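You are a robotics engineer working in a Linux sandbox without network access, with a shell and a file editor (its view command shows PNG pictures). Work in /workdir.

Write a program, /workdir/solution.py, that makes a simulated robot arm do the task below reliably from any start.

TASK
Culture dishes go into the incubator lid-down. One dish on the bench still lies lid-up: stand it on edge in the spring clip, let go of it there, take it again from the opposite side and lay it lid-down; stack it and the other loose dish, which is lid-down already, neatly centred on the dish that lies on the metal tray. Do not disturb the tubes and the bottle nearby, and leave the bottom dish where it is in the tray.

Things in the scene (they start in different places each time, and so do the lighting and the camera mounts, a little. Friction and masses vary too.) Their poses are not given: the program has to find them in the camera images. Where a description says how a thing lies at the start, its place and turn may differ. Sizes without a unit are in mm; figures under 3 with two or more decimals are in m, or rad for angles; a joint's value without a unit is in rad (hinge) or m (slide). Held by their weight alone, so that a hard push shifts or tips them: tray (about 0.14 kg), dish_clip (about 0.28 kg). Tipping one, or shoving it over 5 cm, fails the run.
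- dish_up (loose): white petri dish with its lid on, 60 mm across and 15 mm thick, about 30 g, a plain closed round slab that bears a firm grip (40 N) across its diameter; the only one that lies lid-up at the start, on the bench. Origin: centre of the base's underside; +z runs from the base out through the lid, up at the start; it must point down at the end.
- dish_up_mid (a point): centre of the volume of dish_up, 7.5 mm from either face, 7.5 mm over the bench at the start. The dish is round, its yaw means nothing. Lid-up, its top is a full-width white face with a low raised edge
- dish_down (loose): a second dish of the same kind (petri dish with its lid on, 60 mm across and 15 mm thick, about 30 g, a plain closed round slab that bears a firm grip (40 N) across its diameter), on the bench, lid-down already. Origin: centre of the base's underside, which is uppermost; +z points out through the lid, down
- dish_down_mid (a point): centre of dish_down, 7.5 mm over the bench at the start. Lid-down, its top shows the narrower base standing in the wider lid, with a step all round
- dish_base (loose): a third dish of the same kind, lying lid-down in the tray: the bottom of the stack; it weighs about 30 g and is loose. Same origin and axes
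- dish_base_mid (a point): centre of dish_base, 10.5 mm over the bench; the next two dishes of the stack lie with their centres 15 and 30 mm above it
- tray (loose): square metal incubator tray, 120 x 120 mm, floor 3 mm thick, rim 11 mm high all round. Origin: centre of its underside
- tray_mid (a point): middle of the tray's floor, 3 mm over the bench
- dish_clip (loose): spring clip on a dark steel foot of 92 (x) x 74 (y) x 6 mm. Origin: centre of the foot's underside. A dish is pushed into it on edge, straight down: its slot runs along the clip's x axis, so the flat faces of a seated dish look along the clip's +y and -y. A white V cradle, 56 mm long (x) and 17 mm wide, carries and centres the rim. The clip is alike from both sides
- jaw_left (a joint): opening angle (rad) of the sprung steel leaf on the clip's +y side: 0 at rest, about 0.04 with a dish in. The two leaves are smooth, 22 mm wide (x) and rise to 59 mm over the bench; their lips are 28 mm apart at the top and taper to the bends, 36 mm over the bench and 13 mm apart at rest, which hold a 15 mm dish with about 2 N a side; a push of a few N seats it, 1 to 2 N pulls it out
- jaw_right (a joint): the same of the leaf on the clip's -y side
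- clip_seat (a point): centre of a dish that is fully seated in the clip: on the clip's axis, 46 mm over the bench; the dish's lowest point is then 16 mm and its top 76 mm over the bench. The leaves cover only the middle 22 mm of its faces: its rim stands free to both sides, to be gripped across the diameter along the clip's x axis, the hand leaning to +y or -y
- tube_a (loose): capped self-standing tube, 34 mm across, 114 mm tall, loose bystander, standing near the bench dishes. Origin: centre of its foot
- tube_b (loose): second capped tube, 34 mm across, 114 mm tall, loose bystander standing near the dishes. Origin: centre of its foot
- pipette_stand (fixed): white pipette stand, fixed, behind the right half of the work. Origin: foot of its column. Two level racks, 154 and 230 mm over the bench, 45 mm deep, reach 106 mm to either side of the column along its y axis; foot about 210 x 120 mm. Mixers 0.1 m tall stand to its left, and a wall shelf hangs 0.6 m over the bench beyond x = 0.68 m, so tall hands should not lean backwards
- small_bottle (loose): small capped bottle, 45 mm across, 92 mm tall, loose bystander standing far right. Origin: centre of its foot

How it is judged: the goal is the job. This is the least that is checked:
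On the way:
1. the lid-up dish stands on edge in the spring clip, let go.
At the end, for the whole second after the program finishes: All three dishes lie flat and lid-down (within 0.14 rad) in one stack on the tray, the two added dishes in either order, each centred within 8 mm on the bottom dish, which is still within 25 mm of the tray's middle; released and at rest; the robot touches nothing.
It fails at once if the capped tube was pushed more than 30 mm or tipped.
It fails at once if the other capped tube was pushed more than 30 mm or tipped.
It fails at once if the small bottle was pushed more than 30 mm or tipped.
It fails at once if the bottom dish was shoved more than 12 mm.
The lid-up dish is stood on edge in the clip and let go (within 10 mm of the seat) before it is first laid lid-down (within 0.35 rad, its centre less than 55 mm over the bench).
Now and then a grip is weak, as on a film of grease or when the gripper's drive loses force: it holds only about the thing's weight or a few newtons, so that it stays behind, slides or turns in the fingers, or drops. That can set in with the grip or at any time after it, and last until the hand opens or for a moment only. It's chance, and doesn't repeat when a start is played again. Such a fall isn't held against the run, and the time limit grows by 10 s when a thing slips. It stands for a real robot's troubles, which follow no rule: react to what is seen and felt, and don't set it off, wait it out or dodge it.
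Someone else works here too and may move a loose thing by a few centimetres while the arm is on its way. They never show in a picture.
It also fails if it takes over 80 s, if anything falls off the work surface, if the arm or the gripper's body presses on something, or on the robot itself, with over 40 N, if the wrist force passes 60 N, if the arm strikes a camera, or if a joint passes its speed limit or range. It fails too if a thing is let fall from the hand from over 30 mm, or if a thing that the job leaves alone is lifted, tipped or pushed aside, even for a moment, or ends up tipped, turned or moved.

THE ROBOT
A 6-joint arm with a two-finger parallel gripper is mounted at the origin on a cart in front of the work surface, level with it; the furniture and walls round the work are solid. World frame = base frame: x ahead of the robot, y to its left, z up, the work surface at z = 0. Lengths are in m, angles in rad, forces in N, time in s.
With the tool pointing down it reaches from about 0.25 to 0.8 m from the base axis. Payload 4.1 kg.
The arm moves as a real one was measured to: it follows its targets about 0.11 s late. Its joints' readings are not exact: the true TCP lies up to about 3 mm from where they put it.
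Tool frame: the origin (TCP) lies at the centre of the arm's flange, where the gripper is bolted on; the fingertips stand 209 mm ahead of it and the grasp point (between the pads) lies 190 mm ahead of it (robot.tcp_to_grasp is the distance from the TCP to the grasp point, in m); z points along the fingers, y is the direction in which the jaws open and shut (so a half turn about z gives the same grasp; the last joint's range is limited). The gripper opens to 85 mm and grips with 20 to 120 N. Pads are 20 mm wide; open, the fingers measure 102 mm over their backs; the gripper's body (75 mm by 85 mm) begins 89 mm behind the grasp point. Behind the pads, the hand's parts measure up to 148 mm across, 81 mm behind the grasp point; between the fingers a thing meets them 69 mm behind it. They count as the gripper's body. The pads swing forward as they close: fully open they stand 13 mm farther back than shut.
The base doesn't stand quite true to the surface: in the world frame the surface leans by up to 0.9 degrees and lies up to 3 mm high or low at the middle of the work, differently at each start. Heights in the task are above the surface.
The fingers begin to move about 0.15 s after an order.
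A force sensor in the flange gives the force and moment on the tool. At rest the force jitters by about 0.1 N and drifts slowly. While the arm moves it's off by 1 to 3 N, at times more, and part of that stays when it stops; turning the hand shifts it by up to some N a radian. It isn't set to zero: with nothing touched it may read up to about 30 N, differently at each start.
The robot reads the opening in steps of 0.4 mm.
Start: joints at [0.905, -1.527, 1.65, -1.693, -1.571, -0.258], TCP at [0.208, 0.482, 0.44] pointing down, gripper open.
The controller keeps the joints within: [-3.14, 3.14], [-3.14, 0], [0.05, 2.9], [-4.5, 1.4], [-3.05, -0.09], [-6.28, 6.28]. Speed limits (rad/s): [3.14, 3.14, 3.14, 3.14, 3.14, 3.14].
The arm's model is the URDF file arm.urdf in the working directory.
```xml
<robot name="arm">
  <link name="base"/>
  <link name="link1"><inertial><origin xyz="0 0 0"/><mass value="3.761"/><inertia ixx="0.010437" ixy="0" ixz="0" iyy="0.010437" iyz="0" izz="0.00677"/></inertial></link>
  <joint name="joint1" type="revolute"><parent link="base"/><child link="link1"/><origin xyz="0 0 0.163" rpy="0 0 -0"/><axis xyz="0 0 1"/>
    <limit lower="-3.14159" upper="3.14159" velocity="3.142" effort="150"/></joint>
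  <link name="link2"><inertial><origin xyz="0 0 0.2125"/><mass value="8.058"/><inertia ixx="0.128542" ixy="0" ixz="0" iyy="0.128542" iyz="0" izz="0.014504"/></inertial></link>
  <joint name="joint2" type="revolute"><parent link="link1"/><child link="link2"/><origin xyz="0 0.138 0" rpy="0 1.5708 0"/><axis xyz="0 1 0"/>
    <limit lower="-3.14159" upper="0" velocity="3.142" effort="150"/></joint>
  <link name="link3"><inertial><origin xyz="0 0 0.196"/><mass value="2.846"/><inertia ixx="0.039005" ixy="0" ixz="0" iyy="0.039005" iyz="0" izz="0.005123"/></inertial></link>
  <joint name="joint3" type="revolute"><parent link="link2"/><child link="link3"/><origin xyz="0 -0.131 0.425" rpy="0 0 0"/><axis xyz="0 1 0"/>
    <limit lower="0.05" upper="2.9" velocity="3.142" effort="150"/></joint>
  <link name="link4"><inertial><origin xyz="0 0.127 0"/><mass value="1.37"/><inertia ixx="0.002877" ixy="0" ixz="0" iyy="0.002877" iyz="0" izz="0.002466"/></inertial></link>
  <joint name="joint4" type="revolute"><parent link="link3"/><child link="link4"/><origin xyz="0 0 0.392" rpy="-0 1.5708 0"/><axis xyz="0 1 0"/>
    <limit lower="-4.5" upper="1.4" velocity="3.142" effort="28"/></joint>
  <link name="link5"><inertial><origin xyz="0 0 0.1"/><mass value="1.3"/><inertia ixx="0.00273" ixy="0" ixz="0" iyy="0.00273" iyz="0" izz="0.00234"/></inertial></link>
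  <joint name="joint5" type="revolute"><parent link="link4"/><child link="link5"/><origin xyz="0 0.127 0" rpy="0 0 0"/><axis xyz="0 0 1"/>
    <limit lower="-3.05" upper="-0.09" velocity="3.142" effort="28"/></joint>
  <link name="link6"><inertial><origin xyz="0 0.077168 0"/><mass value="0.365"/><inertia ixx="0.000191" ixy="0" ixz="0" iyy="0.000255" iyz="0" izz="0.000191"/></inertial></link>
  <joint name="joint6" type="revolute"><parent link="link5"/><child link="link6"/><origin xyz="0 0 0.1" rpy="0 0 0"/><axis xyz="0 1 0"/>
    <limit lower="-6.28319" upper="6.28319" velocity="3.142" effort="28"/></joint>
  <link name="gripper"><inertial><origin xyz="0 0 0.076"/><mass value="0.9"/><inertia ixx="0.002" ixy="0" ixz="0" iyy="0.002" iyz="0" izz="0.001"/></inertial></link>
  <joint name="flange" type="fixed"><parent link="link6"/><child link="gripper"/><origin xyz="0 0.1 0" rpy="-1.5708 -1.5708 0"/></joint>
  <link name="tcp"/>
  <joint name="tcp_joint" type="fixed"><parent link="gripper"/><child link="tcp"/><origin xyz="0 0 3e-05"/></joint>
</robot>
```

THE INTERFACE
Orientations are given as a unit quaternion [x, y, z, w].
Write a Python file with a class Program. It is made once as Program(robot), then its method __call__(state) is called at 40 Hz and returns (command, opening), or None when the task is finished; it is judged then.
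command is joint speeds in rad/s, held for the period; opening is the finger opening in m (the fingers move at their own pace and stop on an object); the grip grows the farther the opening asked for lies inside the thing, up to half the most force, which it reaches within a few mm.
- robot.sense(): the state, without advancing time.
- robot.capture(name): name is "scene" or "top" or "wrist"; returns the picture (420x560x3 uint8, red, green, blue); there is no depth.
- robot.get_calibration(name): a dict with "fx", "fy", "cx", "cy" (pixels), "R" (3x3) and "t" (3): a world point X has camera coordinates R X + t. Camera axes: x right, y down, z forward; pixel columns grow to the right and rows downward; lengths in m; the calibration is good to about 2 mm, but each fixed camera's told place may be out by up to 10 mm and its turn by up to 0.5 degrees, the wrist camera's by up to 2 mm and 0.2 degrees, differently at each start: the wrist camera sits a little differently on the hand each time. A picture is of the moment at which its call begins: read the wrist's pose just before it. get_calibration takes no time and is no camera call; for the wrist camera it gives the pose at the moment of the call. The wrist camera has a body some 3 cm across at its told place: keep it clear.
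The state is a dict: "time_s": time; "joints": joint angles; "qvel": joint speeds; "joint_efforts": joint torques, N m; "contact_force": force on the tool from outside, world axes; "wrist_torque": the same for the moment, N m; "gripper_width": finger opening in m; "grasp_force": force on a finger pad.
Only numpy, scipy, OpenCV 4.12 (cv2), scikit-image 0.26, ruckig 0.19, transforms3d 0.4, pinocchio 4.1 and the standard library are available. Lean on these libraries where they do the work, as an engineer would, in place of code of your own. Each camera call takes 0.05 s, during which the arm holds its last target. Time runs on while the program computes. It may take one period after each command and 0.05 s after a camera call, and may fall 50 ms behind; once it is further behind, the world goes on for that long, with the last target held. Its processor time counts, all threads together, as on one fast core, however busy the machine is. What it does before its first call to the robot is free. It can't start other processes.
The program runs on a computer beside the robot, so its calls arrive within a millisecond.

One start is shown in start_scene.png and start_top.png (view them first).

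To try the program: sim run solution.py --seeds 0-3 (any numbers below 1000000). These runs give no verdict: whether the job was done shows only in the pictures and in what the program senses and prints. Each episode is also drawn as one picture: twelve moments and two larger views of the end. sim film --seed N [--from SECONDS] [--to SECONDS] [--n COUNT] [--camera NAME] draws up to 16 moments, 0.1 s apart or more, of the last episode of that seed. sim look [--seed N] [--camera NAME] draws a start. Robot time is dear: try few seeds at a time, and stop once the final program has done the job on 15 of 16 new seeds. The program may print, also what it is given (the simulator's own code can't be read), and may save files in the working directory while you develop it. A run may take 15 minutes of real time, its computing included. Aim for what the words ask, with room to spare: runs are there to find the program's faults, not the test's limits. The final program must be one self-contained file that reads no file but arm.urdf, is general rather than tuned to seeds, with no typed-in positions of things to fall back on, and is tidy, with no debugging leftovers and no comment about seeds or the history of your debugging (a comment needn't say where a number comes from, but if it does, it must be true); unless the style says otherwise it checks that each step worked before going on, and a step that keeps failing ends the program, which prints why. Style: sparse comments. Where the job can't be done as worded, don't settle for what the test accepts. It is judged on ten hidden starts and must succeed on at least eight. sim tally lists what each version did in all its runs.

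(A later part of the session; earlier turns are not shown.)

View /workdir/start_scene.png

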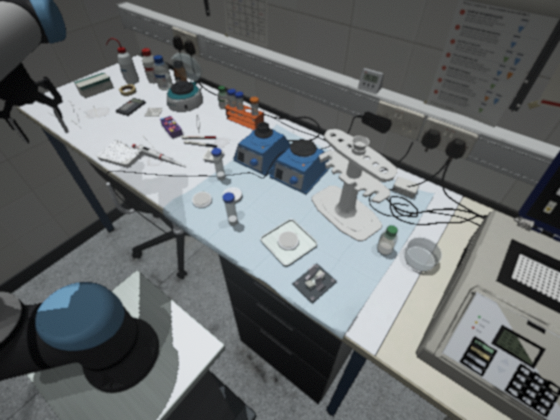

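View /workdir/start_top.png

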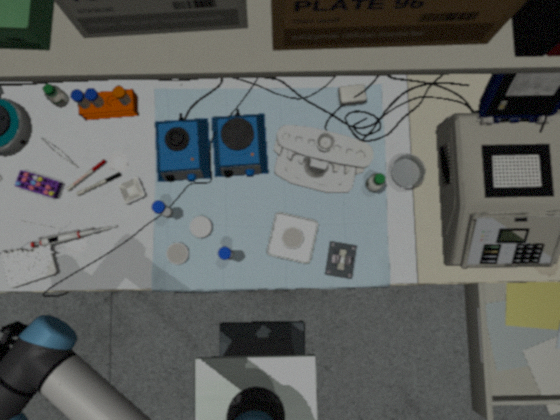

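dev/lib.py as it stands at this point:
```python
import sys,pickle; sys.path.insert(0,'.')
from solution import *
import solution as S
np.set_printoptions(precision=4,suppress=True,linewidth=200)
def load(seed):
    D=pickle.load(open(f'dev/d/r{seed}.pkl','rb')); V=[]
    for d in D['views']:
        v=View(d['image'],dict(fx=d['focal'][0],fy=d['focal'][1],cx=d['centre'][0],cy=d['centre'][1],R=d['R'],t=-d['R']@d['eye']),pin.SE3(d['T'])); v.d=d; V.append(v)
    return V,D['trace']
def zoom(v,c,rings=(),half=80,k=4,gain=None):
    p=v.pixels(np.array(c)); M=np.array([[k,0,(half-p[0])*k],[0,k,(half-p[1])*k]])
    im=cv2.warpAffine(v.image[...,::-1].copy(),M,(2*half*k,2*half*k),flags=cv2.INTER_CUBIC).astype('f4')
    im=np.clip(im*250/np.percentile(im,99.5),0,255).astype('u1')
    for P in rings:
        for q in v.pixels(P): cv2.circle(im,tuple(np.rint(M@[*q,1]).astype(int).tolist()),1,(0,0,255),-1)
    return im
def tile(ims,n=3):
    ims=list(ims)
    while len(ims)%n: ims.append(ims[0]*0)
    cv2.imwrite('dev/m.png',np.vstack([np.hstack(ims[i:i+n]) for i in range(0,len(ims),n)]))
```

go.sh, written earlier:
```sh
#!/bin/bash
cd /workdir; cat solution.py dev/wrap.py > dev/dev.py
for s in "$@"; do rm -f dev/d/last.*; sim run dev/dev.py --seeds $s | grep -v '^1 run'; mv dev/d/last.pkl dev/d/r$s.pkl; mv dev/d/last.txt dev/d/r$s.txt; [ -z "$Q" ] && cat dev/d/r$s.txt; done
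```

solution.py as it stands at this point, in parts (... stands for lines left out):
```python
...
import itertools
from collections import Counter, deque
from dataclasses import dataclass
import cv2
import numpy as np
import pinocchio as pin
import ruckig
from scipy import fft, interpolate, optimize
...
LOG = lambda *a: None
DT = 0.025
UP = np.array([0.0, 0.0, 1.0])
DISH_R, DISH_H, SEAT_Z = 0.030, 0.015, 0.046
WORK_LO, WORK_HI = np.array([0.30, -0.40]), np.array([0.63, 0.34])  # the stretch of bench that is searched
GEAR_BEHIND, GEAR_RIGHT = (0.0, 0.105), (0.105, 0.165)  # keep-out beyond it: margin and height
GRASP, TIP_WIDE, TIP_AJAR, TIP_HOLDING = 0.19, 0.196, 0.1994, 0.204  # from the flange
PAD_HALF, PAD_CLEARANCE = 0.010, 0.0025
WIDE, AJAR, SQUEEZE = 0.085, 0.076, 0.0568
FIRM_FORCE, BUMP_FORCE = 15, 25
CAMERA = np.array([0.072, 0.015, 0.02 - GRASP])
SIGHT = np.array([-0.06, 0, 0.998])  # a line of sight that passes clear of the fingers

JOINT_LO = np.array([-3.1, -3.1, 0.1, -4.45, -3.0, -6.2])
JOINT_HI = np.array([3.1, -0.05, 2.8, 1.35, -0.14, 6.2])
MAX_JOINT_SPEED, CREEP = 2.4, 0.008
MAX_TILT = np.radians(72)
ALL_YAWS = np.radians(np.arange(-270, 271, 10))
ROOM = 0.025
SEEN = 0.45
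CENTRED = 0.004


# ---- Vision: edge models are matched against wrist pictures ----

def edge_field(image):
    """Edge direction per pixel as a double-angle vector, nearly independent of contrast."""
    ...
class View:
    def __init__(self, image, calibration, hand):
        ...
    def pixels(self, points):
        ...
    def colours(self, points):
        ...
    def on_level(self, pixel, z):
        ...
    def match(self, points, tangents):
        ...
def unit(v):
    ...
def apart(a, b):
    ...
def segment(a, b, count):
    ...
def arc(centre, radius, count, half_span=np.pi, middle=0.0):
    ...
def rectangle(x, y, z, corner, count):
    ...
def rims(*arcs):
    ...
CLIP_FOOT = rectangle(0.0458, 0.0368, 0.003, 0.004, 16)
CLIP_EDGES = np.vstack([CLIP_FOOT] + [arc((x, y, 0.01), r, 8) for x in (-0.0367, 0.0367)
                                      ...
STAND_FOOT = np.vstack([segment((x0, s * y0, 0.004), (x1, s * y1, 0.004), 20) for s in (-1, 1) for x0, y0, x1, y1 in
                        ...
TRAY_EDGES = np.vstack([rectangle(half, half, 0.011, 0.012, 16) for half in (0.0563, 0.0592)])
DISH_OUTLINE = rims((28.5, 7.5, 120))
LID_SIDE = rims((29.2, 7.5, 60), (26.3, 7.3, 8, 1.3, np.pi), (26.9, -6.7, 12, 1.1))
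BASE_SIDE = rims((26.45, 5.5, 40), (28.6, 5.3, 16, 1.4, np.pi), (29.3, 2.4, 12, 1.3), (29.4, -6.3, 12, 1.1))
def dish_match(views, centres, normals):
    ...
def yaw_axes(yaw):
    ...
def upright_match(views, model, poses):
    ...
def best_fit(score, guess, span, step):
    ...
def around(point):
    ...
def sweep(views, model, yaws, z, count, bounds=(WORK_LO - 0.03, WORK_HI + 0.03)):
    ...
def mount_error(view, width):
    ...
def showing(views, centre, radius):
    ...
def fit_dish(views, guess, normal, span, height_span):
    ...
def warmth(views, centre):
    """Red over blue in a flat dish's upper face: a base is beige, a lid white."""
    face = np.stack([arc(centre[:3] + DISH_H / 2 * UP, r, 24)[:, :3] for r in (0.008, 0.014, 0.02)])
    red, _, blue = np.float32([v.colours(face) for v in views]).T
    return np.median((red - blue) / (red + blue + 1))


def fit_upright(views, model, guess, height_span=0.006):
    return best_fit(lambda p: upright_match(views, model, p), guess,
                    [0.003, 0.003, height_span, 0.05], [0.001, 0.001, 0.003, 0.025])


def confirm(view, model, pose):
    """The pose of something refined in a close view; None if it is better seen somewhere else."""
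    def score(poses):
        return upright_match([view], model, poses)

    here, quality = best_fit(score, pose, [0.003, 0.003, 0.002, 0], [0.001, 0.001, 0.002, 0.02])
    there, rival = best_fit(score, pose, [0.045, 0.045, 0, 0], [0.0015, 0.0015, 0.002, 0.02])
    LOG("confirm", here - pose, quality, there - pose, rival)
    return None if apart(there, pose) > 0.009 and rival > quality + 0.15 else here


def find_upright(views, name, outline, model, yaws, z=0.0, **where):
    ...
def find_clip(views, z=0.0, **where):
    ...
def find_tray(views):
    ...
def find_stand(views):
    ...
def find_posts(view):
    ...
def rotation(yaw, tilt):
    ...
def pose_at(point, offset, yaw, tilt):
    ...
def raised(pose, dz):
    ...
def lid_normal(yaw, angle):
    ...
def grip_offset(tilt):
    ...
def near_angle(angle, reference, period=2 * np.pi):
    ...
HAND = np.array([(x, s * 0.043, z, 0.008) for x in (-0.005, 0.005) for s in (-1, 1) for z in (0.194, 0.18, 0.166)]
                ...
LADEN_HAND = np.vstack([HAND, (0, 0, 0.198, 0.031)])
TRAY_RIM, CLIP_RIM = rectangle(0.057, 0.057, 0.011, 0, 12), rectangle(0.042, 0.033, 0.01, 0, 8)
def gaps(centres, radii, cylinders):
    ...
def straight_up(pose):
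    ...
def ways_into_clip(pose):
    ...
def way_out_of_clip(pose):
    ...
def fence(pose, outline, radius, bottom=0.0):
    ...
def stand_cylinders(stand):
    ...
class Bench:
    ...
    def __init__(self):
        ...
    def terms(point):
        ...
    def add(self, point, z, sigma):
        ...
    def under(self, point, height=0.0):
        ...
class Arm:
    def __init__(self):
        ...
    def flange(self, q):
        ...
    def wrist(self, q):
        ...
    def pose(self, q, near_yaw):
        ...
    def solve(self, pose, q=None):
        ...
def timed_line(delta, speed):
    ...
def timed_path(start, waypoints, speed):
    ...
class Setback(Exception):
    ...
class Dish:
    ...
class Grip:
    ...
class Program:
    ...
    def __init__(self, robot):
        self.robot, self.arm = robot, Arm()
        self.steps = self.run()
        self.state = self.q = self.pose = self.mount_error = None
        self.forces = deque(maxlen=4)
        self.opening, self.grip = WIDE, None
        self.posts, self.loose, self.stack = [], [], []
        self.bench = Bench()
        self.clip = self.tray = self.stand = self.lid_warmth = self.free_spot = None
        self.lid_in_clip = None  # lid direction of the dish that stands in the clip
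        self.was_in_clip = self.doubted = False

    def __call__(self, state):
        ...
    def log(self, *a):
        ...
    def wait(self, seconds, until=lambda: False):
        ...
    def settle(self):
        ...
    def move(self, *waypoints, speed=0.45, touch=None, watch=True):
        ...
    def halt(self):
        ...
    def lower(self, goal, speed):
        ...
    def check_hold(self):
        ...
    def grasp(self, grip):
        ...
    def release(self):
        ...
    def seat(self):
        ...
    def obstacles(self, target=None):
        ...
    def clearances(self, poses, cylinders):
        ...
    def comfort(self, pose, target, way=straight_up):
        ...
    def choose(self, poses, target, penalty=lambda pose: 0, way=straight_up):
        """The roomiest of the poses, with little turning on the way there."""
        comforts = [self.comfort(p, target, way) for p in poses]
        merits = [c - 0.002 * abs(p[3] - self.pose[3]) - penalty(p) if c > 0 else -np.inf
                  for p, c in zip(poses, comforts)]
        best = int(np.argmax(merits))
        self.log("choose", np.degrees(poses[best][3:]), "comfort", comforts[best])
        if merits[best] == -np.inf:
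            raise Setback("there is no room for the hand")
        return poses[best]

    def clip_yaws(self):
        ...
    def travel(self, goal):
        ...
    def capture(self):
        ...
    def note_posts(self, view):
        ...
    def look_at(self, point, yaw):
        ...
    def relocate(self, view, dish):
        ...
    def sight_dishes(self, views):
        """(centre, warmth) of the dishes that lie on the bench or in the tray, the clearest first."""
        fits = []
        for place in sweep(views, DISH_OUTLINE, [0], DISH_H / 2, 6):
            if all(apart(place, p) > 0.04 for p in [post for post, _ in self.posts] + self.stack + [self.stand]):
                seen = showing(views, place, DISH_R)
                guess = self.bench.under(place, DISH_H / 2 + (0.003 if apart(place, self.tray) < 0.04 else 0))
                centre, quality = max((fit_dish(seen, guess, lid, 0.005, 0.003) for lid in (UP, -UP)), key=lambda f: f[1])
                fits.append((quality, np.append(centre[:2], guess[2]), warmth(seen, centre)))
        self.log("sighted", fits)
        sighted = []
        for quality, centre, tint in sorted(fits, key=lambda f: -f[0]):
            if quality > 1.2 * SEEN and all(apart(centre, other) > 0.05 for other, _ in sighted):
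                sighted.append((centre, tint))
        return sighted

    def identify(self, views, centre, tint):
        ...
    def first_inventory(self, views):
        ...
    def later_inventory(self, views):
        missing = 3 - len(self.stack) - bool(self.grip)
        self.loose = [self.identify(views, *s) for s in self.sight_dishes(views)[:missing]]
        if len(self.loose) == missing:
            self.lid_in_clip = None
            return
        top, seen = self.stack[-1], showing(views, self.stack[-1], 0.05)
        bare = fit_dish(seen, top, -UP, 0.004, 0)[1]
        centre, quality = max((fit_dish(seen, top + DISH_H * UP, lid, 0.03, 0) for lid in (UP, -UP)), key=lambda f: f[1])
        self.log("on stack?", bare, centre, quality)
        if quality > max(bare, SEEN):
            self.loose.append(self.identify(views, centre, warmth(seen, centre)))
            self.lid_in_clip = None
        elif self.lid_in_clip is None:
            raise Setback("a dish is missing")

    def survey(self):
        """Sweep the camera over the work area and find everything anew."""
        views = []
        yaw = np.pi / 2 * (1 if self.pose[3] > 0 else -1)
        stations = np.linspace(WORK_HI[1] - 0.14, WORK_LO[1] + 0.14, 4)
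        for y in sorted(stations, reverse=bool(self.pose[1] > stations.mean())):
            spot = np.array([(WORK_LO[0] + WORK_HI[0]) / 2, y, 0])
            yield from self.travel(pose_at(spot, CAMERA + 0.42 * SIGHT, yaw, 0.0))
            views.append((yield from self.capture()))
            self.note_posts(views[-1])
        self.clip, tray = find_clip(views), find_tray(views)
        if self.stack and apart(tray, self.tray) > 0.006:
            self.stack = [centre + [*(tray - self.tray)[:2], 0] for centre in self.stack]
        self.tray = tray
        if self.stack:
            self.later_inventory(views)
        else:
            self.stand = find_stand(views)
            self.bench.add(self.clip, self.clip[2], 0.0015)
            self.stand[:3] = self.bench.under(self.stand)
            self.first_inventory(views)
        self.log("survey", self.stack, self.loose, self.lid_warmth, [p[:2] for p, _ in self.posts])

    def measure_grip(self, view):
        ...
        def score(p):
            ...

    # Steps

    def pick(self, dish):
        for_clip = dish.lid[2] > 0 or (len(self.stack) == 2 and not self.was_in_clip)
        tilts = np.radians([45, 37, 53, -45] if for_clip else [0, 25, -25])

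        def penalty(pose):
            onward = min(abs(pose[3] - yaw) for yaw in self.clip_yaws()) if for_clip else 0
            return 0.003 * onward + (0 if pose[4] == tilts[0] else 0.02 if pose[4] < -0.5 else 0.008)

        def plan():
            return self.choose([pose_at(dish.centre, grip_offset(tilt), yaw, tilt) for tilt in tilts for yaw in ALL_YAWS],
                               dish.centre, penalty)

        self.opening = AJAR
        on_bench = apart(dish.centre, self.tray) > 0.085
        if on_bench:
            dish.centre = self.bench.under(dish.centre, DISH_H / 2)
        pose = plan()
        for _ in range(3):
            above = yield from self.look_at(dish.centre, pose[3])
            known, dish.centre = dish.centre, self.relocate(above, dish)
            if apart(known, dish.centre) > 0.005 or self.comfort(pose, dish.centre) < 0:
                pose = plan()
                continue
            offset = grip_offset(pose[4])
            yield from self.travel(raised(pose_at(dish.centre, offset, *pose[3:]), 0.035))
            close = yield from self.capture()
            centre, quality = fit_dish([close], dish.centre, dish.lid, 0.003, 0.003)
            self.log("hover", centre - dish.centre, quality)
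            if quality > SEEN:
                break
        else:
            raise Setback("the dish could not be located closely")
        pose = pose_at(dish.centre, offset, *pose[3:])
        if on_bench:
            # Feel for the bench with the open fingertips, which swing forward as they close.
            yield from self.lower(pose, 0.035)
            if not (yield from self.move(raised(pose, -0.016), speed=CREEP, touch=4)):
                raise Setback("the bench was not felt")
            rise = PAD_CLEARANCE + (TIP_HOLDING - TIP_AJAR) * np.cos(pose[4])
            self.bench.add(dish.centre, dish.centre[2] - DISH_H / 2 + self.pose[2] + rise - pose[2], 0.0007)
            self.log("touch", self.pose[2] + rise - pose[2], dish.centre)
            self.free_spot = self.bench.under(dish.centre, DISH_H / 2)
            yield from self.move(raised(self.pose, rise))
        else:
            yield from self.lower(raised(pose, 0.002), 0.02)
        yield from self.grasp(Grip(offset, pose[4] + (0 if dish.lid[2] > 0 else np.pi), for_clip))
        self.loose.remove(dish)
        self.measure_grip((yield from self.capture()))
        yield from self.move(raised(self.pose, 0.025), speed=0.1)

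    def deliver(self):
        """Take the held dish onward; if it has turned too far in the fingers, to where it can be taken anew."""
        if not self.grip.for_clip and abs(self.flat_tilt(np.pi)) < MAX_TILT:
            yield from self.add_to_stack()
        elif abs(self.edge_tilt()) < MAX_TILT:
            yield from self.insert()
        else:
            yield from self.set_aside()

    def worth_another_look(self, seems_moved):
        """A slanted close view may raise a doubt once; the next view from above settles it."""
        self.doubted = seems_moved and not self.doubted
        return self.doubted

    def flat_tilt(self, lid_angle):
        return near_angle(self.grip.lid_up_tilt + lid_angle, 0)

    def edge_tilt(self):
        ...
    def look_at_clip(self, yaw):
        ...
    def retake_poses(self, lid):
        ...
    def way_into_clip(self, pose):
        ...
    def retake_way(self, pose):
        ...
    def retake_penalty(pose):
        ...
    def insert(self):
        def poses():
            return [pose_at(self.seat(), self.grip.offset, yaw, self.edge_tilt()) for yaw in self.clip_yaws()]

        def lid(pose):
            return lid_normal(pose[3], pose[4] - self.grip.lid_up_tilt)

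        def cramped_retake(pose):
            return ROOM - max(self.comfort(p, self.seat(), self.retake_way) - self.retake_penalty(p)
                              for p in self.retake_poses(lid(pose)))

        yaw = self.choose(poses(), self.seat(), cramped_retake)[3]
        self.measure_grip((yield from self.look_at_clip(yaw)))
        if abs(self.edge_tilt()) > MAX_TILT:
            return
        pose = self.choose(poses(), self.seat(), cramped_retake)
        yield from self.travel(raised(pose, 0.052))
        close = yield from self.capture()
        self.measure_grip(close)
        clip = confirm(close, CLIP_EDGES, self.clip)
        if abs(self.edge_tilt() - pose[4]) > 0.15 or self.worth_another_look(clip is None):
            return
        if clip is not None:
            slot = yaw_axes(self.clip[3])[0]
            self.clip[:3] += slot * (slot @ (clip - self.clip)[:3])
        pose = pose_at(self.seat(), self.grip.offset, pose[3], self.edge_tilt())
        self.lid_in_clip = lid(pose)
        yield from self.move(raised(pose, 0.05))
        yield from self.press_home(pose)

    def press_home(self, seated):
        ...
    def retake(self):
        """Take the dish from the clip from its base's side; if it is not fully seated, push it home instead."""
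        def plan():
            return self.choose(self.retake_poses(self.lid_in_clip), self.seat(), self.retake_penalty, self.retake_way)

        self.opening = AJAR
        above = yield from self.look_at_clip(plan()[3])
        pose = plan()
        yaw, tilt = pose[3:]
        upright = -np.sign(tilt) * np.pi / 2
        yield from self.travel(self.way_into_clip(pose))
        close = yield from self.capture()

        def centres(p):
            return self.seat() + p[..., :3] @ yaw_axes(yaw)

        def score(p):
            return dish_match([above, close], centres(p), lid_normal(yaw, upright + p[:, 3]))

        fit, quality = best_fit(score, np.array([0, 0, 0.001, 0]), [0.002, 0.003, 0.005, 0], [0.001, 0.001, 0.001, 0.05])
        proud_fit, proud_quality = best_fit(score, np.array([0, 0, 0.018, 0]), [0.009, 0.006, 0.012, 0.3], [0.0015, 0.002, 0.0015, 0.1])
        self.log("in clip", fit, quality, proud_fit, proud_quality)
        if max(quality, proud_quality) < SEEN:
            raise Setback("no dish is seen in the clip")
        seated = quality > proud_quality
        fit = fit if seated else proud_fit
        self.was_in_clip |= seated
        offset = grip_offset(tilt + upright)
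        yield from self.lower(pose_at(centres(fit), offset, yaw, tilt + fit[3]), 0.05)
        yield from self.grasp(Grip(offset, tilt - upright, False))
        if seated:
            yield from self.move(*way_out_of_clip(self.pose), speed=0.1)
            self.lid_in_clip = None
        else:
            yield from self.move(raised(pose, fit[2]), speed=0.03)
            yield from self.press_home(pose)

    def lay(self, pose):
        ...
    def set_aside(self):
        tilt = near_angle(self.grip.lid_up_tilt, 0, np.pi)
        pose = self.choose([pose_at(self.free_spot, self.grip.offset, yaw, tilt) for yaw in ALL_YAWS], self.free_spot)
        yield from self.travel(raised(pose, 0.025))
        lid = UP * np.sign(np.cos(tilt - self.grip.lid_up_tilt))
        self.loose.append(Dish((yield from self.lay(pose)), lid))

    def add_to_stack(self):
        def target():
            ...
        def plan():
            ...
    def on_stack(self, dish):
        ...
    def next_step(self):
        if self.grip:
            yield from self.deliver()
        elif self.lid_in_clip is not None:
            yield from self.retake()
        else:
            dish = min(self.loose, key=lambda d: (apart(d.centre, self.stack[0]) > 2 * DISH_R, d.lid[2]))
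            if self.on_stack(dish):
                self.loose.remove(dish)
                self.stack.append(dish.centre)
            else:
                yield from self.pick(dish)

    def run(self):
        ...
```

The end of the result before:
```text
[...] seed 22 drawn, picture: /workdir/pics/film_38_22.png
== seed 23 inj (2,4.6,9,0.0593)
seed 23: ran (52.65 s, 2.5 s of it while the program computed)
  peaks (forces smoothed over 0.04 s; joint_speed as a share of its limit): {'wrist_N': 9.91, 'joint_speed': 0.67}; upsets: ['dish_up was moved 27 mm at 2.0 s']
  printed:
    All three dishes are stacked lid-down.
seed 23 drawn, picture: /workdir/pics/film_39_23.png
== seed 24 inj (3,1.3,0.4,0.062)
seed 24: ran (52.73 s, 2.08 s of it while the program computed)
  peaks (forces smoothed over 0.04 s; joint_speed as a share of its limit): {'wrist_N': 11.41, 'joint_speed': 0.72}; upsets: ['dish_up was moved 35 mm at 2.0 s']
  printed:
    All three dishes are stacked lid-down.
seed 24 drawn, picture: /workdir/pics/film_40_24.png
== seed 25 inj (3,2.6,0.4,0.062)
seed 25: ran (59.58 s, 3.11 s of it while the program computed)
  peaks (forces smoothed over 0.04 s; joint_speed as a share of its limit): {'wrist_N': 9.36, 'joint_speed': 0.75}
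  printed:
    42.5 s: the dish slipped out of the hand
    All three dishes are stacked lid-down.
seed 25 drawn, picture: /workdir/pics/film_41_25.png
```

```bash
cd /workdir; f(){ awk -v a=$2 -v b=$3 '$1>=a && $1<=b' dev/d/r$1.txt | grep -v travel | cut -c1-330; echo; }; f 22 27 45.1; f 23 30 53; f 24 36 53;  f 25 12 60; grep survey dev/d/r24.txt
```

```text
27.7 [v13] SETBACK the dish slipped out of the hand
32.1 [v17] clip [ 0.4749 -0.237  -0.0026  0.3691] [(0.8951661586761475), (0.22150778770446777)]
32.1 [v17] tray [ 0.4615 -0.0617 -0.0048  0.0452] [(0.9127976298332214), (0.2010406106710434)]
32.1 [v17] sighted [((0.8350629806518555), ([ 0.4702, -0.2895,  0.0051]), (-0.0037313432)), ((0.6229870915412903), ([ 0.4307, -0.4006,  0.0054]), (-0.010791367)), ((0.5435258150100708), ([0.3533, 0.0506, 0.0047]), (-0.07083333)), ((0.23098115622997284), ([ 0.379 , -0.034 ,  0.0048]), (-0.070512824))]
32.1 [v17] survey [([ 0.4637, -0.0623,  0.0075]), ([ 0.4626, -0.0616,  0.0231])] [Dish(centre=([ 0.4702, -0.2888,  0.0051]), lid=([0., 0., 1.]))] 0.0088 [([0.3797, 0.0881]), ([0.556 , 0.2293]), ([ 0.6056, -0.308 ])]
32.1 [v17] choose [-90.  37.] comfort 0.0217
35.7 [v18] relocate [ 0.4702 -0.2888  0.0051] (([ 0.4721, -0.2877,  0.0051]), (0.9228073358535767)) 0.2971 -0.0066
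37.1 [v19] hover [ 0.0013  0.0037 -0.0029] 0.7473
39.2 [v19] touch 0.0013 [ 0.4721 -0.2877  0.0051]
39.9 [v19] grasp 0.0575 29.7574
39.9 [v20] in hand 0.0009 0.5542 [-0.0035 -0.0001 -0.1703] 0.9897
40.5 [v20] choose [-248.8523  -62.7569] comfort -1
40.5 [v20] SETBACK there is no room for the hand
45.0 [v24] clip [ 0.4751 -0.235  -0.0004  0.3648] [(1.478641390800476), (0.24870961904525757)]
45.0 [v24] tray [ 0.4649 -0.0654 -0.0055  0.0548] [(0.6080076098442078), (0.30685296654701233)]
45.0 [v24] sighted [((0.27989351749420166), ([ 0.3584, -0.135 ,  0.0058]), (-0.054358765)), ((0.23750297725200653), ([ 0.3621, -0.03  ,  0.0054]), (-0.03942703))]
45.0 [v24] survey [([ 0.4637, -0.0623,  0.0075]), ([ 0.4626, -0.0616,  0.0231])] [] 0.0088 [([0.3812, 0.0885]), ([0.557 , 0.2291]), ([ 0.6066, -0.3079])]
45.0 [v24] choose [-249.0975  -62.7569] comfort -1
45.0 [v24] SETBACK there is no room for the hand

31.2 [v15] in hand 0.0001 0.9155 [ 0.      0.0005 -0.0158] 0.9821
31.2 [v15] confirm [ 0.001   0.0012 -0.0034  0.    ] 0.5922 [0.0017 0.0006 0.     0.    ] 0.5536
34.9 [v15] seated False -0.0050
35.7 [v15] choose [88.349 21.   ] comfort 0.0250
36.8 [v16] clip [ 0.4546 -0.0294  0.0015 -0.0248] [(1.5201603174209595), (0.4282301962375641)]
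36.8 [v16] choose [88.577 21.   ] comfort 0.0250
37.8 [v17] in clip [ 0.0011 -0.0005  0.0009  0.    ] 0.6312 [-0.0019 -0.0021  0.0115  0.1157] 0.6014
40.1 [v17] grasp 0.0594 2.1699
40.9 [v17] grasp 0.0571 25.7788
41.8 [v17] choose [ 30. -69.] comfort 0.0250
43.0 [v18] in hand 0.0001 0.9356 [0.0001 0.0005 0.0121] 0.9499
43.0 [v18] relocate [ 0.4987 -0.2619  0.0282] (([ 0.4988, -0.2615,  0.0282]), (1.238531470298767)) 0.4037 0.0755
43.0 [v18] tray [ 0.0003  0.0018  0.0009 -0.0045] 0.9614
43.0 [v18] choose [ 30. -69.] comfort 0.0250
44.5 [v19] in hand 0.0001 1.0248 [0.0002 0.0004 0.0091] 1.0403
44.5 [v19] confirm [0.0033 0.0032 0.0012 0.    ] 0.0904 [0.0241 0.0242 0.     0.    ] 0.2455
44.5 [v19] choose [ 30. -69.] comfort 0.0250
46.0 [v20] in hand -0.0002 0.9160 [-0.0001  0.0007  0.0129] 0.9250
46.0 [v20] relocate [ 0.4988 -0.2615  0.0282] (([ 0.4988, -0.2615,  0.0282]), (1.2430410385131836)) 0.3847 0.0758
46.0 [v20] tray [-0.      0.     -0.     -0.0012] 0.9481
46.0 [v20] choose [ 30. -69.] comfort 0.0250
47.5 [v21] in hand 0.0002 1.0314 [0.0002 0.0004 0.011 ] 1.0475
47.5 [v21] confirm [ 0.0032 -0.002   0.001   0.    ] 0.0855 [0.0252 0.0241 0.     0.    ] 0.2502
49.2 [v21] placed True 0.0025
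51.3 [v22] relocate [ 0.4996 -0.2619  0.0457] (([ 0.4986, -0.2601,  0.0457]), (1.1927201747894287)) 0.0600 0.0755
51.3 [v22] after [-0.0009  0.0018  0.0025]

37.1 [v17] grasp 0.0571 25.2557
38.4 [v17] seated True 0.0052
39.2 [v17] choose [-95.1563  21.    ] comfort 0.0190
40.6 [v18] clip [ 0.475  -0.2152 -0.0023 -0.0874] [(1.608973503112793), (0.3807382583618164)]
40.6 [v18] choose [-95.0054  21.    ] comfort 0.0179
41.5 [v19] in clip [-0.0001 -0.0004  0.0017  0.    ] 0.7147 [-0.0031 -0.0008  0.0088  0.1053] 0.6597
43.2 [v19] grasp 0.0571 26.9001
44.1 [v19] choose [ 40. -69.] comfort 0.0250
46.0 [v20] in hand 0.0003 0.6862 [0.0007 0.0011 0.1056] 0.8908
46.0 [v20] relocate [ 0.5064 -0.0386  0.0252] (([ 0.5058, -0.0372,  0.0252]), (0.8272018432617188)) 0.4059 0.0307
46.0 [v20] tray [-0.0039  0.0011  0.0001 -0.0008] 0.8660
46.0 [v20] choose [ 50.     -62.9483] comfort 0.0250
47.5 [v21] in hand -0.0002 0.9902 [-0.0001  0.0001  0.0084] 1.0011
47.5 [v21] confirm [0.0031 0.0021 0.0013 0.    ] 0.0743 [0.0147 0.0266 0.     0.    ] 0.2142
49.4 [v21] placed True 0.0004
51.4 [v22] relocate [ 0.5067 -0.0366  0.0406] (([ 0.5042, -0.0366,  0.0406]), (0.8218151330947876)) 0.2112 0.0276
51.4 [v22] after [-0.0023  0.      0.0004]

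12.2 [v5] touch -0.0023 [0.4815 0.2043 0.0078]
12.9 [v5] grasp 0.0571 25.8402
12.9 [v6] in hand -0.0011 0.9498 [-0.0013  0.0019 -0.0027] 0.9887
13.5 [v6] choose [130.  25.] comfort 0.0250
16.2 [v7] in hand 0.0001 0.8769 [-0.      0.0026 -0.0088] 0.9198
16.2 [v7] relocate [ 0.4603 -0.2683  0.0109] (([ 0.4608, -0.2693,  0.0109]), (1.1911194324493408)) 0.5580 0.0466
16.2 [v7] tray [ 0.0088 -0.0026 -0.0011 -0.003 ] 0.8091
16.2 [v7] choose [130.  25.] comfort 0.0250
17.3 [v8] in hand 0.0001 0.9405 [ 0.      0.0007 -0.0008] 0.9414
17.3 [v8] confirm [ 0.0006 -0.0003  0.0015  0.    ] 0.6154 [0.0012 0.0014 0.     0.    ] 0.5859
19.2 [v8] placed True 0.0007
20.9 [v9] relocate [ 0.4609 -0.2693  0.0266] (([ 0.4604, -0.2698,  0.0266]), (1.2535841464996338)) 0.1879 0.0468
20.9 [v9] after [-0.0005 -0.0004  0.0007]
20.9 [v9] choose [-70.  45.] comfort 0.0250
23.7 [v10] relocate [0.4665 0.1118 0.0062] (([0.4685, 0.1123, 0.0062]), (1.217633843421936)) 0.2978 0.0035
25.1 [v11] hover [ 0.0009 -0.0018  0.0027] 1.1827
27.1 [v11] touch 0.0009 [0.4685 0.1123 0.0062]
27.9 [v11] grasp 0.0571 26.5530
27.9 [v12] in hand 0.0000 1.1127 [-0.0001  0.     -0.0125] 1.1963
28.5 [v12] choose [-82.2104 -45.    ] comfort 0.0250
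29.6 [v13] clip [ 0.4439 -0.0969  0.0005  0.1307] [(1.5569862127304077), (0.26016128063201904)]
29.6 [v13] in hand -0.0000 0.9215 [-0.0001 -0.     -0.0122] 1.0069
29.6 [v13] choose [-82.514 -45.   ] comfort 0.0250
30.9 [v14] in hand -0.0000 0.9464 [-0.0001  0.     -0.0117] 0.9912
30.9 [v14] confirm [-0.0011 -0.0017 -0.0033  0.    ] 0.5915 [-0.0017 -0.0012  0.      0.    ] 0.5581
34.0 [v14] seated True -0.0004
34.8 [v14] choose [-82.514  45.   ] comfort 0.0250
35.9 [v15] clip [ 0.4435 -0.0954  0.0004  0.1281] [(1.5665462017059326), (0.26158952713012695)]
35.9 [v15] choose [-82.6605  45.    ] comfort 0.0250
37.7 [v16] in clip [ 0.0009 -0.0001  0.0029  0.    ] 0.8404 [ 0.0089 -0.002   0.0054  0.097 ] 0.6544
39.3 [v16] grasp 0.0571 25.0261
40.1 [v16] choose [-80. -45.] comfort 0.0250
41.2 [v17] in hand 0.0004 1.0763 [0.0005 0.0014 0.0285] 1.1098
41.2 [v17] relocate [ 0.4604 -0.2698  0.0266] (([ 0.4613, -0.2681,  0.0266]), (1.209486961364746)) 0.3411 0.0518
41.2 [v17] tray [0.0033 0.0013 0.0005 0.0023] 1.0631
41.2 [v17] choose [-80. -45.] comfort 0.0250
42.5 [v17] SETBACK the dish slipped out of the hand
47.2 [v21] clip [ 0.4436 -0.0957  0.0017  0.1287] [(1.4633893966674805), (0.1804085224866867)]
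47.2 [v21] tray [ 0.4656 -0.2752  0.0052 -0.1121] [(1.106099247932434), (0.40468481183052063)]
47.2 [v21] sighted [((0.2723150849342346), ([0.5695, 0.3177, 0.0055]), (0.013289036)), ((0.345986008644104), ([0.6025, 0.3112, 0.0055]), (0.01386486))]
47.2 [v21] on stack? 0.7458 [ 0.4652 -0.2552  0.0416] 1.1277
47.2 [v21] survey [([ 0.4618, -0.2676,  0.0109]), ([ 0.4613, -0.2681,  0.0266])] [Dish(centre=([ 0.4652, -0.255 ,  0.0416]), lid=([-0., -0., -1.]))] 0.0255 [([0.3649, 0.1071]), ([0.561 , 0.1982]), ([ 0.5702, -0.3322])]
47.2 [v21] choose [-90.   0.] comfort 0.0250
49.3 [v22] relocate [ 0.4652 -0.255   0.0416] (([ 0.4653, -0.2554,  0.0416]), (1.1679655313491821)) 0.2239 0.0510
50.1 [v23] hover [-0.0007 -0.0005 -0.0004] 1.2444
52.5 [v23] grasp 0.0571 25.5541
52.5 [v24] in hand 0.0018 0.9554 [ 0.0018  0.0034 -0.0176] 1.2034
53.0 [v24] choose [-90.      -1.0107] comfort 0.0250
53.7 [v25] in hand 0.0000 1.1526 [ 0.      0.0002 -0.0068] 1.1545
53.7 [v25] relocate [ 0.4613 -0.2681  0.0266] (([ 0.4619, -0.2683,  0.0266]), (1.1938661336898804)) 0.4331 0.0533
53.7 [v25] tray [ 0.0002 -0.0005 -0.0043 -0.0024] 1.0344
53.7 [v25] choose [-90.      -1.0107] comfort 0.0250
54.6 [v26] in hand -0.0000 1.2377 [-0.      0.0002 -0.0033] 1.2408
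54.6 [v26] confirm [-0.0008  0.0017  0.0021  0.    ] 0.7545 [-0.0024  0.0029  0.      0.    ] 0.6533
56.7 [v26] placed True -0.0012
58.2 [v27] relocate [ 0.4624 -0.268   0.0404] (([ 0.4632, -0.2676,  0.0404]), (1.218590497970581)) 0.1955 0.0535
58.2 [v27] after [ 0.0008  0.0003 -0.0012]

4.6 [v3] survey [([ 0.5064, -0.0356,  0.0085])] [Dish(centre=([0.4377, 0.0859, 0.0058]), lid=([0., 0., 1.])), Dish(centre=([0.4659, 0.209 , 0.0061]), lid=([-0., -0., -1.]))] 0.0161 [([0.3634, 0.121 ]), ([0.5642, 0.1909]), ([ 0.5758, -0.2817])]
```

```bash
cd /workdir; cat > dev/e8.py <<'E'
exec(open('dev/ed.py').read())
rep("rival > quality + 0.15","rival > max(quality + 0.15, 0.8 * SEEN)")
rep('''def fit_upright(''','''def fit_in_clip(views, seat, yaw, upright):
    """Centre, lean and match of a dish in the clip; one that is not pushed home can lean about the leaves' bends."""
    def centres(p):
        offset = p[..., :3].copy()
        offset[..., 0] += np.tan(p[..., 3]) * (p[..., 2] + 0.01)
        return seat + offset @ yaw_axes(yaw)

    def score(p):
        return dish_match(views, centres(p), lid_normal(yaw, upright + p[:, 3])) - 0.4 * np.abs(p[:, 3])

    fit, quality = best_fit(score, np.array([0, 0, 0.013, 0]), [0.002, 0.004, 0.017, 0.27], [0.001, 0.002, 0.001, 0.09])
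    return centres(fit), fit[3], quality


def fit_upright(''')
a=s.index("        def centres(p):\n            return self.seat()"); b=s.index("        yield from self.grasp(Grip(offset, tilt - upright")
s=s[:a].rstrip('\n')+'''
        centre, lean, quality = fit_in_clip([above, close], self.seat(), yaw, upright)
        self.log("in clip", centre - self.seat(), lean, quality)
        if quality < SEEN:
            raise Setback("no dish is seen in the clip")
        proud = centre[2] - self.seat()[2]
        seated = proud < 0.0065
        self.was_in_clip |= seated
        offset = grip_offset(tilt + upright)
        yield from self.lower(pose_at(centre, offset, yaw, tilt + (0 if seated else lean)), 0.05)
'''+s[b:]
rep("raised(pose, fit[2]), speed","raised(pose, proud), speed")
rep('''def fit_in_clip(''','''def is_shadow(views, centre):
    face, surround = (np.median([v.colours(arc(centre + DISH_H / 2 * UP, r, 24)[None, :, :3]) for v in views])
                      for r in (0.02, 0.04))
    return face < 0.75 * surround


def fit_in_clip(''')
rep("""                fits.append((quality, np.append(centre[:2], guess[2]), warmth(seen, centre)))
""","""                if not is_shadow(seen, centre):
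                    fits.append((quality, np.append(centre[:2], guess[2]), warmth(seen, centre)))
""")
rep("""        if len(self.loose) == missing:
            self.lid_in_clip = None
            return
""","""        if len(self.loose) == missing:
            return
""")
rep("""            self.loose.append(self.identify(views, centre, warmth(seen, centre)))
            self.lid_in_clip = None
""","""            self.loose.append(self.identify(views, centre, warmth(seen, centre)))
""")
rep("""        self.loose.remove(dish)
        self.measure_grip""","""        self.loose.remove(dish)
        self.lid_in_clip = None
        self.measure_grip""")
rep("elif self.lid_in_clip is not None:\n            yield from self.retake()","elif len(self.loose) + len(self.stack) < 3:\n            yield from self.retake()")
rep("self.lid_warmth = self.free_spot = None","self.lid_warmth = None")
rep("self.posts, self.loose, self.stack = [], [], []","self.posts, self.loose, self.stack, self.free_spots = [], [], [], []")
rep("""            self.free_spot = self.bench.under(dish.centre, DISH_H / 2)
""","""            self.free_spots.append(self.bench.under(dish.centre, DISH_H / 2))
""")
rep("""        pose = self.choose([pose_at(self.free_spot, self.grip.offset, yaw, tilt) for yaw in ALL_YAWS], self.free_spot)
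""","""        spots = [spot for spot in self.free_spots if min(apart(spot, self.clip), apart(spot, self.tray) - 0.025) > 0.09]
        pose = self.choose([pose_at(spot, self.grip.offset, yaw, tilt) for spot in spots for yaw in ALL_YAWS], None)
""")
rep("""        best = int(np.argmax(merits))
        self.log("choose", np.degrees(poses[best][3:]), "comfort", comforts[best])
        if merits[best] == -np.inf:
            raise Setback("there is no room for the hand")
""","""        if max(comforts, default=0) <= 0:
            raise Setback("there is no room for the hand")
        best = int(np.argmax(merits))
        self.log("choose", np.degrees(poses[best][3:]), "comfort", comforts[best])
""")
fn("deliver",'''
    def deliver(self):
        """Take the held dish onward; if it has turned too far in the fingers, to where it can be taken anew."""
        if not self.grip.for_clip and abs(self.flat_tilt(np.pi)) < MAX_TILT:
            yield from self.add_to_stack()
        elif self.room_in_clip(self.grip.offset, self.edge_tilt()) > 0:
            yield from self.insert()
        else:
            yield from self.set_aside()

    def room_in_clip(self, offset, tilt):
        return max(self.comfort(pose_at(self.seat(), offset, yaw, tilt), self.seat()) for yaw in self.clip_yaws())
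''')
rep("""        if abs(self.edge_tilt()) > MAX_TILT:
            return
""","""        if self.room_in_clip(self.grip.offset, self.edge_tilt()) <= 0:
            return
""")
rep("""        def penalty(pose):
            onward = min(abs(pose[3] - yaw) for yaw in self.clip_yaws()) if for_clip else 0
            return 0.003 * onward + (0 if pose[4] == tilts[0] else 0.02 if pose[4] < -0.5 else 0.008)
""","""        drawbacks = dict(zip(tilts, [0, 0.008, 0.008, 0.02]))
        if for_clip:
            for tilt in tilts:
                drawbacks[tilt] += ROOM - self.room_in_clip(grip_offset(tilt), tilt - np.sign(tilt) * np.pi / 2)

        def penalty(pose):
            onward = min(abs(pose[3] - yaw) for yaw in self.clip_yaws()) if for_clip else 0
            return drawbacks[pose[4]] + 0.003 * onward
""")
rep("[0, 25, -25])\n\n        drawbacks","[0, 25, -25])\n        drawbacks")
save()
E
python dev/e8.py; cat > dev/t12.py <<'E'
from lib import *
import re
for s in (5,6,7,8,9,10,11,12,13,20,21,23,24,25):
    V,T=load(s)
    for l in open(f'dev/d/r{s}.txt'):
        if 'in clip' in l:
            i=int(re.search(r'v(\d+)',l)[1]); v=V[i]; yaw,tilt=v.d['pose'][3:]; seat=v.d['clip'][:3]+.046*UP
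            c,lean,q=fit_in_clip([V[i-1],v],seat,yaw,-np.sign(tilt)*np.pi/2)
            print(s,i,round(np.degrees(tilt)),c-seat,'%.2f %.2f'%(lean,q), l[10:90].strip())
    P=Program(None); d=V[4].d; P.tray=d['tray']; P.stand=np.array([.6555,-.169,0,0]); P.bench.add(d['clip'],d['clip'][2],.0015)
    for v in V[:4]: P.note_posts(v)
    P.log=lambda n,f: print('      ',[(round(float(q),2),round(float(w),3)) for q,c,w in f])
    P.sight_dishes(V[:4])
V,T=load(22); P.posts=[]; P.stack=[V[17].d['stack'][0]]; P.sight_dishes(V[14:18])
E
python dev/t12.py
```

```text
5 16 45 [ 0.0002 -0.0002  0.0014] 0.02 0.93 in clip [0.0002 0.     0.0014] 0.8468 [0.9174] [0.8687]
       [(1.11, 0.022), (1.16, 0.023), (0.97, -0.009)]
6 16 45 [ 0.0006 -0.0012  0.0027] -0.03 0.83 in clip [ 0.0006 -0.0011  0.0028] 0.7853 [0.8423] [0.608]
       [(1.15, 0.012), (1.05, 0.047), (0.9, 0.043), (0.13, 0.004)]
7 16 45 [ 0.0003 -0.0006  0.0001] 0.03 0.84 in clip [ 0.0001 -0.0001  0.0002] 0.7858 [0.8569] [0.6551]
       [(1.29, 0.03), (1.34, 0.01), (1.04, 0.032)]
8 17 -37 [ 0.0008  0.001  -0.001 ] 0.00 0.75 in clip [ 0.0008 -0.0002 -0.0031] 0.7586 [0.7863] [0.8098]
       [(0.92, 0.023), (1.08, 0.021), (0.83, -0.012)]
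9 17 45 [-0.0001 -0.0012  0.0026] -0.02 0.76 in clip [-0.0001 -0.0013  0.0027] 0.7259 [0.7212] [0.7061]
       [(1.14, 0.004), (0.98, 0.031), (0.86, 0.033), (0.16, -0.004)]
10 24 37 [0.0011 0.0003 0.0005] -0.02 0.77 in clip [ 0.0004 -0.0013  0.0007  0.    ] 0.7329 [-0.003   0.0027  0.0053  0.09
       [(1.07, 0.047), (1.29, 0.017), (1.05, 0.047), (0.31, -0.054), (0.38, -0.025)]
11 16 45 [0.0016 0.001  0.0013] 0.00 0.76 in clip [0.0016 0.0011 0.0013] 0.7612 [0.8865] [0.8105]
       [(1.32, 0.0), (1.13, 0.042), (1.12, 0.044)]
12 16 37 [-0.0008 -0.001   0.0023] -0.02 0.81 in clip [-0.0008 -0.001   0.0024] 0.7688 [0.7797] [0.7915]
       [(1.28, 0.032), (1.17, 0.003), (0.93, 0.032), (0.4, -0.108)]
13 17 45 [0.0001 0.0004 0.0022] -0.09 0.71 in clip [0.     0.0003 0.0025] 0.6829 [0.7645] [0.5561]
       [(1.46, 0.012), (0.62, -0.017), (0.69, -0.021), (0.98, 0.006)]
20 25 45 [-0.0016 -0.0012  0.0031] -0.02 0.87 in clip [ 0.0009 -0.0019  0.0033  0.    ] 0.8434 [ 0.0012 -0.0034  0.0083  0.30
       [(0.55, -0.01), (0.63, -0.007), (1.29, 0.02), (1.08, 0.042), (0.33, -0.01)]
21 24 45 [0.0016 0.0003 0.0007] 0.04 0.88 in clip [ 0.0009 -0.0014  0.0007  0.    ] 0.7795 [-0.0022  0.0005  0.0049  0.11
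       [(1.2, 0.01), (1.15, 0.038), (0.98, 0.036), (0.2, -0.085)]
23 17 21 [0.0005 0.001  0.0017] -0.02 0.65 in clip [ 0.0011 -0.0005  0.0009  0.    ] 0.6312 [-0.0019 -0.0021  0.0115  0.11
       [(1.24, 0.075), (1.29, 0.031), (1.1, 0.076), (0.29, -0.045), (0.33, 0.012)]
24 17 21 [-0.0005  0.0008  0.0002] 0.08 0.81 in clip [ 0.0016 -0.0007  0.0005  0.    ] 0.7822 [ 0.0011 -0.0006  0.0049  0.21
24 19 21 [-0.0004  0.      0.0018] 0.00 0.71 in clip [-0.0001 -0.0004  0.0017  0.    ] 0.7147 [-0.0031 -0.0008  0.0088  0.10
       [(0.59, 0.004), (0.96, 0.029), (0.93, 0.029), (0.39, 0.0), (0.31, -0.065)]
25 16 45 [ 0.     -0.0009  0.0029] -0.01 0.84 in clip [ 0.0009 -0.0001  0.0029  0.    ] 0.8404 [ 0.0089 -0.002   0.0054  0.09
       [(1.25, 0.003), (1.32, 0.048), (1.18, 0.052), (0.19, -0.014)]
       [(0.79, -0.004), (0.55, -0.629), (0.62, -0.011), (0.52, -0.07), (0.23, -0.07)]
```

```bash
cd /workdir; cat > dev/t13.py <<'E'
from lib import *
V,T=load(22); c=np.array([.4307,-.4006,.013])
ims=[zoom(v,c,[arc(c,.029,30)[:,:3]],half=100,k=2) for v in showing(V[14:18],c,.03)]
c=np.array([.3533,.0506,.013]);ims+=[zoom(v,c,[arc(c,.029,30)[:,:3]],half=100,k=2) for v in showing(V[14:18],c,.03)]
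V,T=load(23); ims.append(cv2.resize(V[17].image[10:410,60:460,::-1],(400,400))); ims.append(cv2.resize(V[19].image[10:410,60:460,::-1],(400,400)))
tile(ims,3)
E
python dev/t13.py
```

View /workdir/dev/m.png

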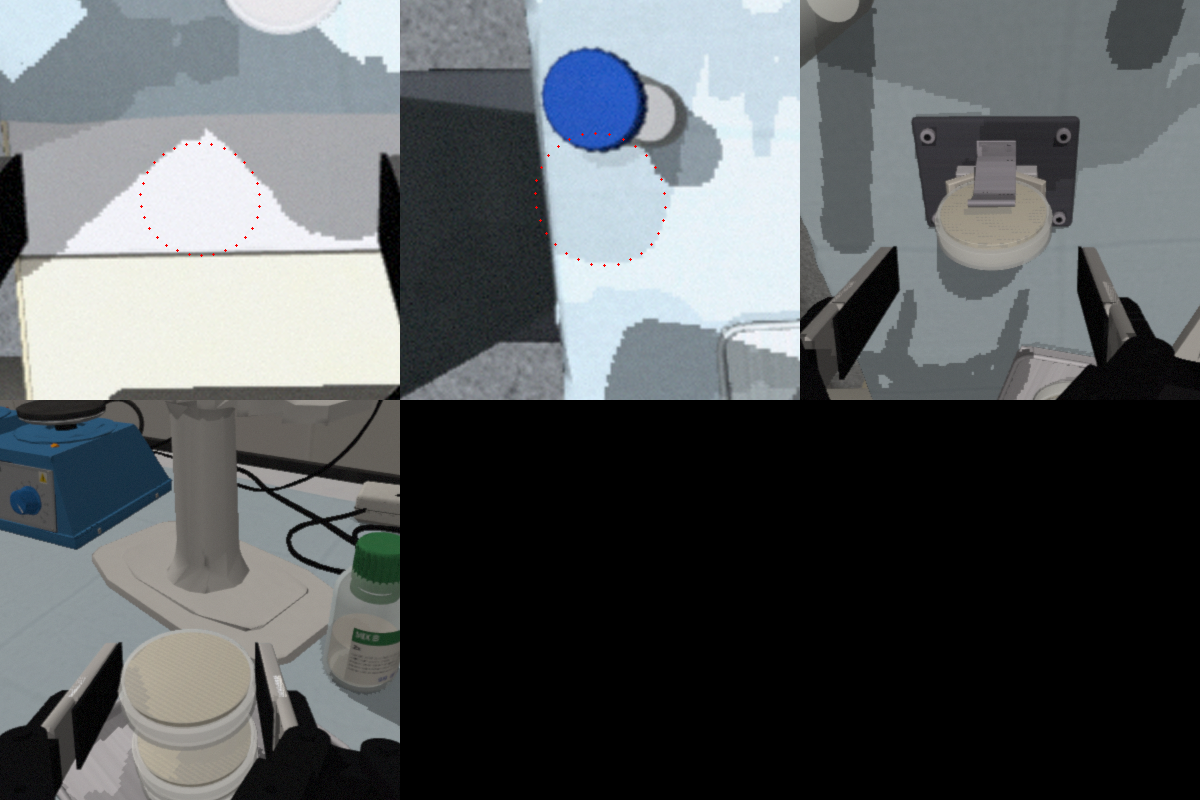

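```bash
cd /workdir; cat > dev/e9.py <<'E'
exec(open('dev/ed.py').read())
rep("""                seen = showing(views, place, DISH_R)
                guess = self""","""                guess = self""")
rep("""                centre, quality = max((fit_dish(seen, guess, lid, 0.005, 0.003) for lid in (UP, -UP)), key=lambda f: f[1])
                if not is_shadow(seen, centre):
                    fits.append((quality, np.append(centre[:2], guess[2]), warmth(seen, centre)))
""","""                centre, quality, view = max(((*fit_dish([v], guess, lid, 0.005, 0.003), v) for lid in (UP, -UP)
                                             for v in showing(views, place, DISH_R)), key=lambda f: f[1])
                if not is_shadow(view, centre):
                    fits.append((quality, np.append(centre[:2], guess[2]), warmth([view], centre)))
""")
rep("quality > 1.2 * SEEN and","quality > CLEARLY_SEEN and")
rep("SEEN = 0.45\n","SEEN, CLEARLY_SEEN = 0.45, 0.66\n")
fn("is_shadow",'''
def is_shadow(view, centre):
    face, surround = (np.median(view.colours(arc(centre + DISH_H / 2 * UP, r, 24)[None, :, :3])) for r in (0.02, 0.04))
    return face < 0.75 * surround
''','')
rep("""        if self.stack:
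            self.later_inventory(views)
        else:
""","""        if self.free_spots:
            self.later_inventory(views)
        else:
            self.stack, self.bench = [], Bench()
""")
save()
E
python dev/e9.py; sed -i '/for l in open/,/l\[10:90\]/d' dev/t12.py; python dev/t12.py; run(){ echo "== seed $1 inj $2"; Q=1 INJ="$2" dev/go.sh $1; }; run 26 "(1,2.7,0.4,0.062)"; run 27 "(3,1.9,0.4,0.062)"; run 28 "(2,4.0,0.4,0.062)"; run 29 "(3,0,9,0.0596)"; run 30 "(2,4.8,0.4,0.062)"; run 31 "(3,0.5,0.4,0.062)"
```

```text
       [(1.37, 0.023), (1.16, 0.023), (0.97, -0.009)]
       [(1.15, 0.012), (1.05, 0.047), (1.04, 0.043), (0.25, 0.0)]
       [(1.29, 0.03), (1.34, 0.01), (1.3, 0.029)]
       [(1.01, 0.023), (1.08, 0.021), (0.83, -0.012)]
       [(1.14, 0.004), (1.12, 0.031), (0.98, 0.031), (0.29, -0.004)]
       [(1.37, 0.047), (1.29, 0.017), (1.22, 0.047)]
       [(1.32, 0.0), (1.22, 0.043), (1.2, 0.044)]
       [(1.28, 0.032), (1.29, 0.003), (1.12, 0.032)]
       [(1.46, 0.012), (1.24, -0.011), (1.38, -0.019), (1.17, 0.013)]
       [(1.15, -0.007), (1.33, -0.007), (1.29, 0.02), (1.22, 0.044), (0.69, -0.007)]
       [(1.35, 0.009), (1.15, 0.038), (1.12, 0.036), (0.47, -0.085)]
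       [(1.38, 0.074), (1.29, 0.031), (1.22, 0.074), (0.33, 0.012)]
       [(1.25, 0.007), (0.96, 0.029), (1.0, 0.027), (0.86, 0.004), (0.49, -0.065)]
       [(1.4, 0.003), (1.32, 0.048), (1.3, 0.05), (0.28, -0.013)]
       [(1.09, -0.004), (0.55, -0.629), (0.62, -0.011), (0.52, -0.07), (0.51, -0.073)]
== seed 26 inj (1,2.7,0.4,0.062)
seed 26: ran (61.75 s, 3.88 s of it while the program computed)
  peaks (forces smoothed over 0.04 s; joint_speed as a share of its limit): {'wrist_N': 15.81, 'joint_speed': 0.61}
  printed:
    14.8 s: the dish slipped out of the hand
    All three dishes are stacked lid-down.
seed 26 drawn, picture: /workdir/pics/film_42_26.png
== seed 27 inj (3,1.9,0.4,0.062)
seed 27: ran (55.97 s, 1.87 s of it while the program computed)
  peaks (forces smoothed over 0.04 s; joint_speed as a share of its limit): {'wrist_N': 14.54, 'joint_speed': 0.75}; upsets: ['dish_up was moved 32 mm at 2.0 s']
  printed:
    37.9 s: the dish slipped out of the hand
    All three dishes are stacked lid-down.
seed 27 drawn, picture: /workdir/pics/film_43_27.png
== seed 28 inj (2,4.0,0.4,0.062)
seed 28: ran (46.28 s, 1.33 s of it while the program computed)
  peaks (forces smoothed over 0.04 s; joint_speed as a share of its limit): {'wrist_N': 12.1, 'joint_speed': 0.76}
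  printed:
    All three dishes are stacked lid-down.
seed 28 drawn, picture: /workdir/pics/film_44_28.png
== seed 29 inj (3,0,9,0.0596)
seed 29: ran (46.89 s, 2.22 s of it while the program computed)
  peaks (forces smoothed over 0.04 s; joint_speed as a share of its limit): {'wrist_N': 10.75, 'joint_speed': 0.64}
  printed:
    All three dishes are stacked lid-down.
seed 29 drawn, picture: /workdir/pics/film_45_29.png
== seed 30 inj (2,4.8,0.4,0.062)
seed 30: ran (55.88 s, 3.32 s of it while the program computed)
  peaks (forces smoothed over 0.04 s; joint_speed as a share of its limit): {'wrist_N': 13.61, 'joint_speed': 0.75}
  printed:
    31.8 s: the dish slipped out of the hand
    All three dishes are stacked lid-down.
seed 30 drawn, picture: /workdir/pics/film_46_30.png
== seed 31 inj (3,0.5,0.4,0.062)
seed 31: ran (59.18 s, 4.1 s of it while the program computed)
  peaks (forces smoothed over 0.04 s; joint_speed as a share of its limit): {'wrist_N': 14.02, 'joint_speed': 0.75}; upsets: ['dish_up was moved 18 mm at 6.4 s']
  printed:
    40.4 s: the dish slipped out of the hand
    45.9 s: a dish is missing
    49.8 s: a dish is missing
    53.4 s: a dish is missing
    57.0 s: a dish is missing
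    Giving up: a dish is missing, again and again.
seed 31 drawn, picture: /workdir/pics/film_47_31.png
```

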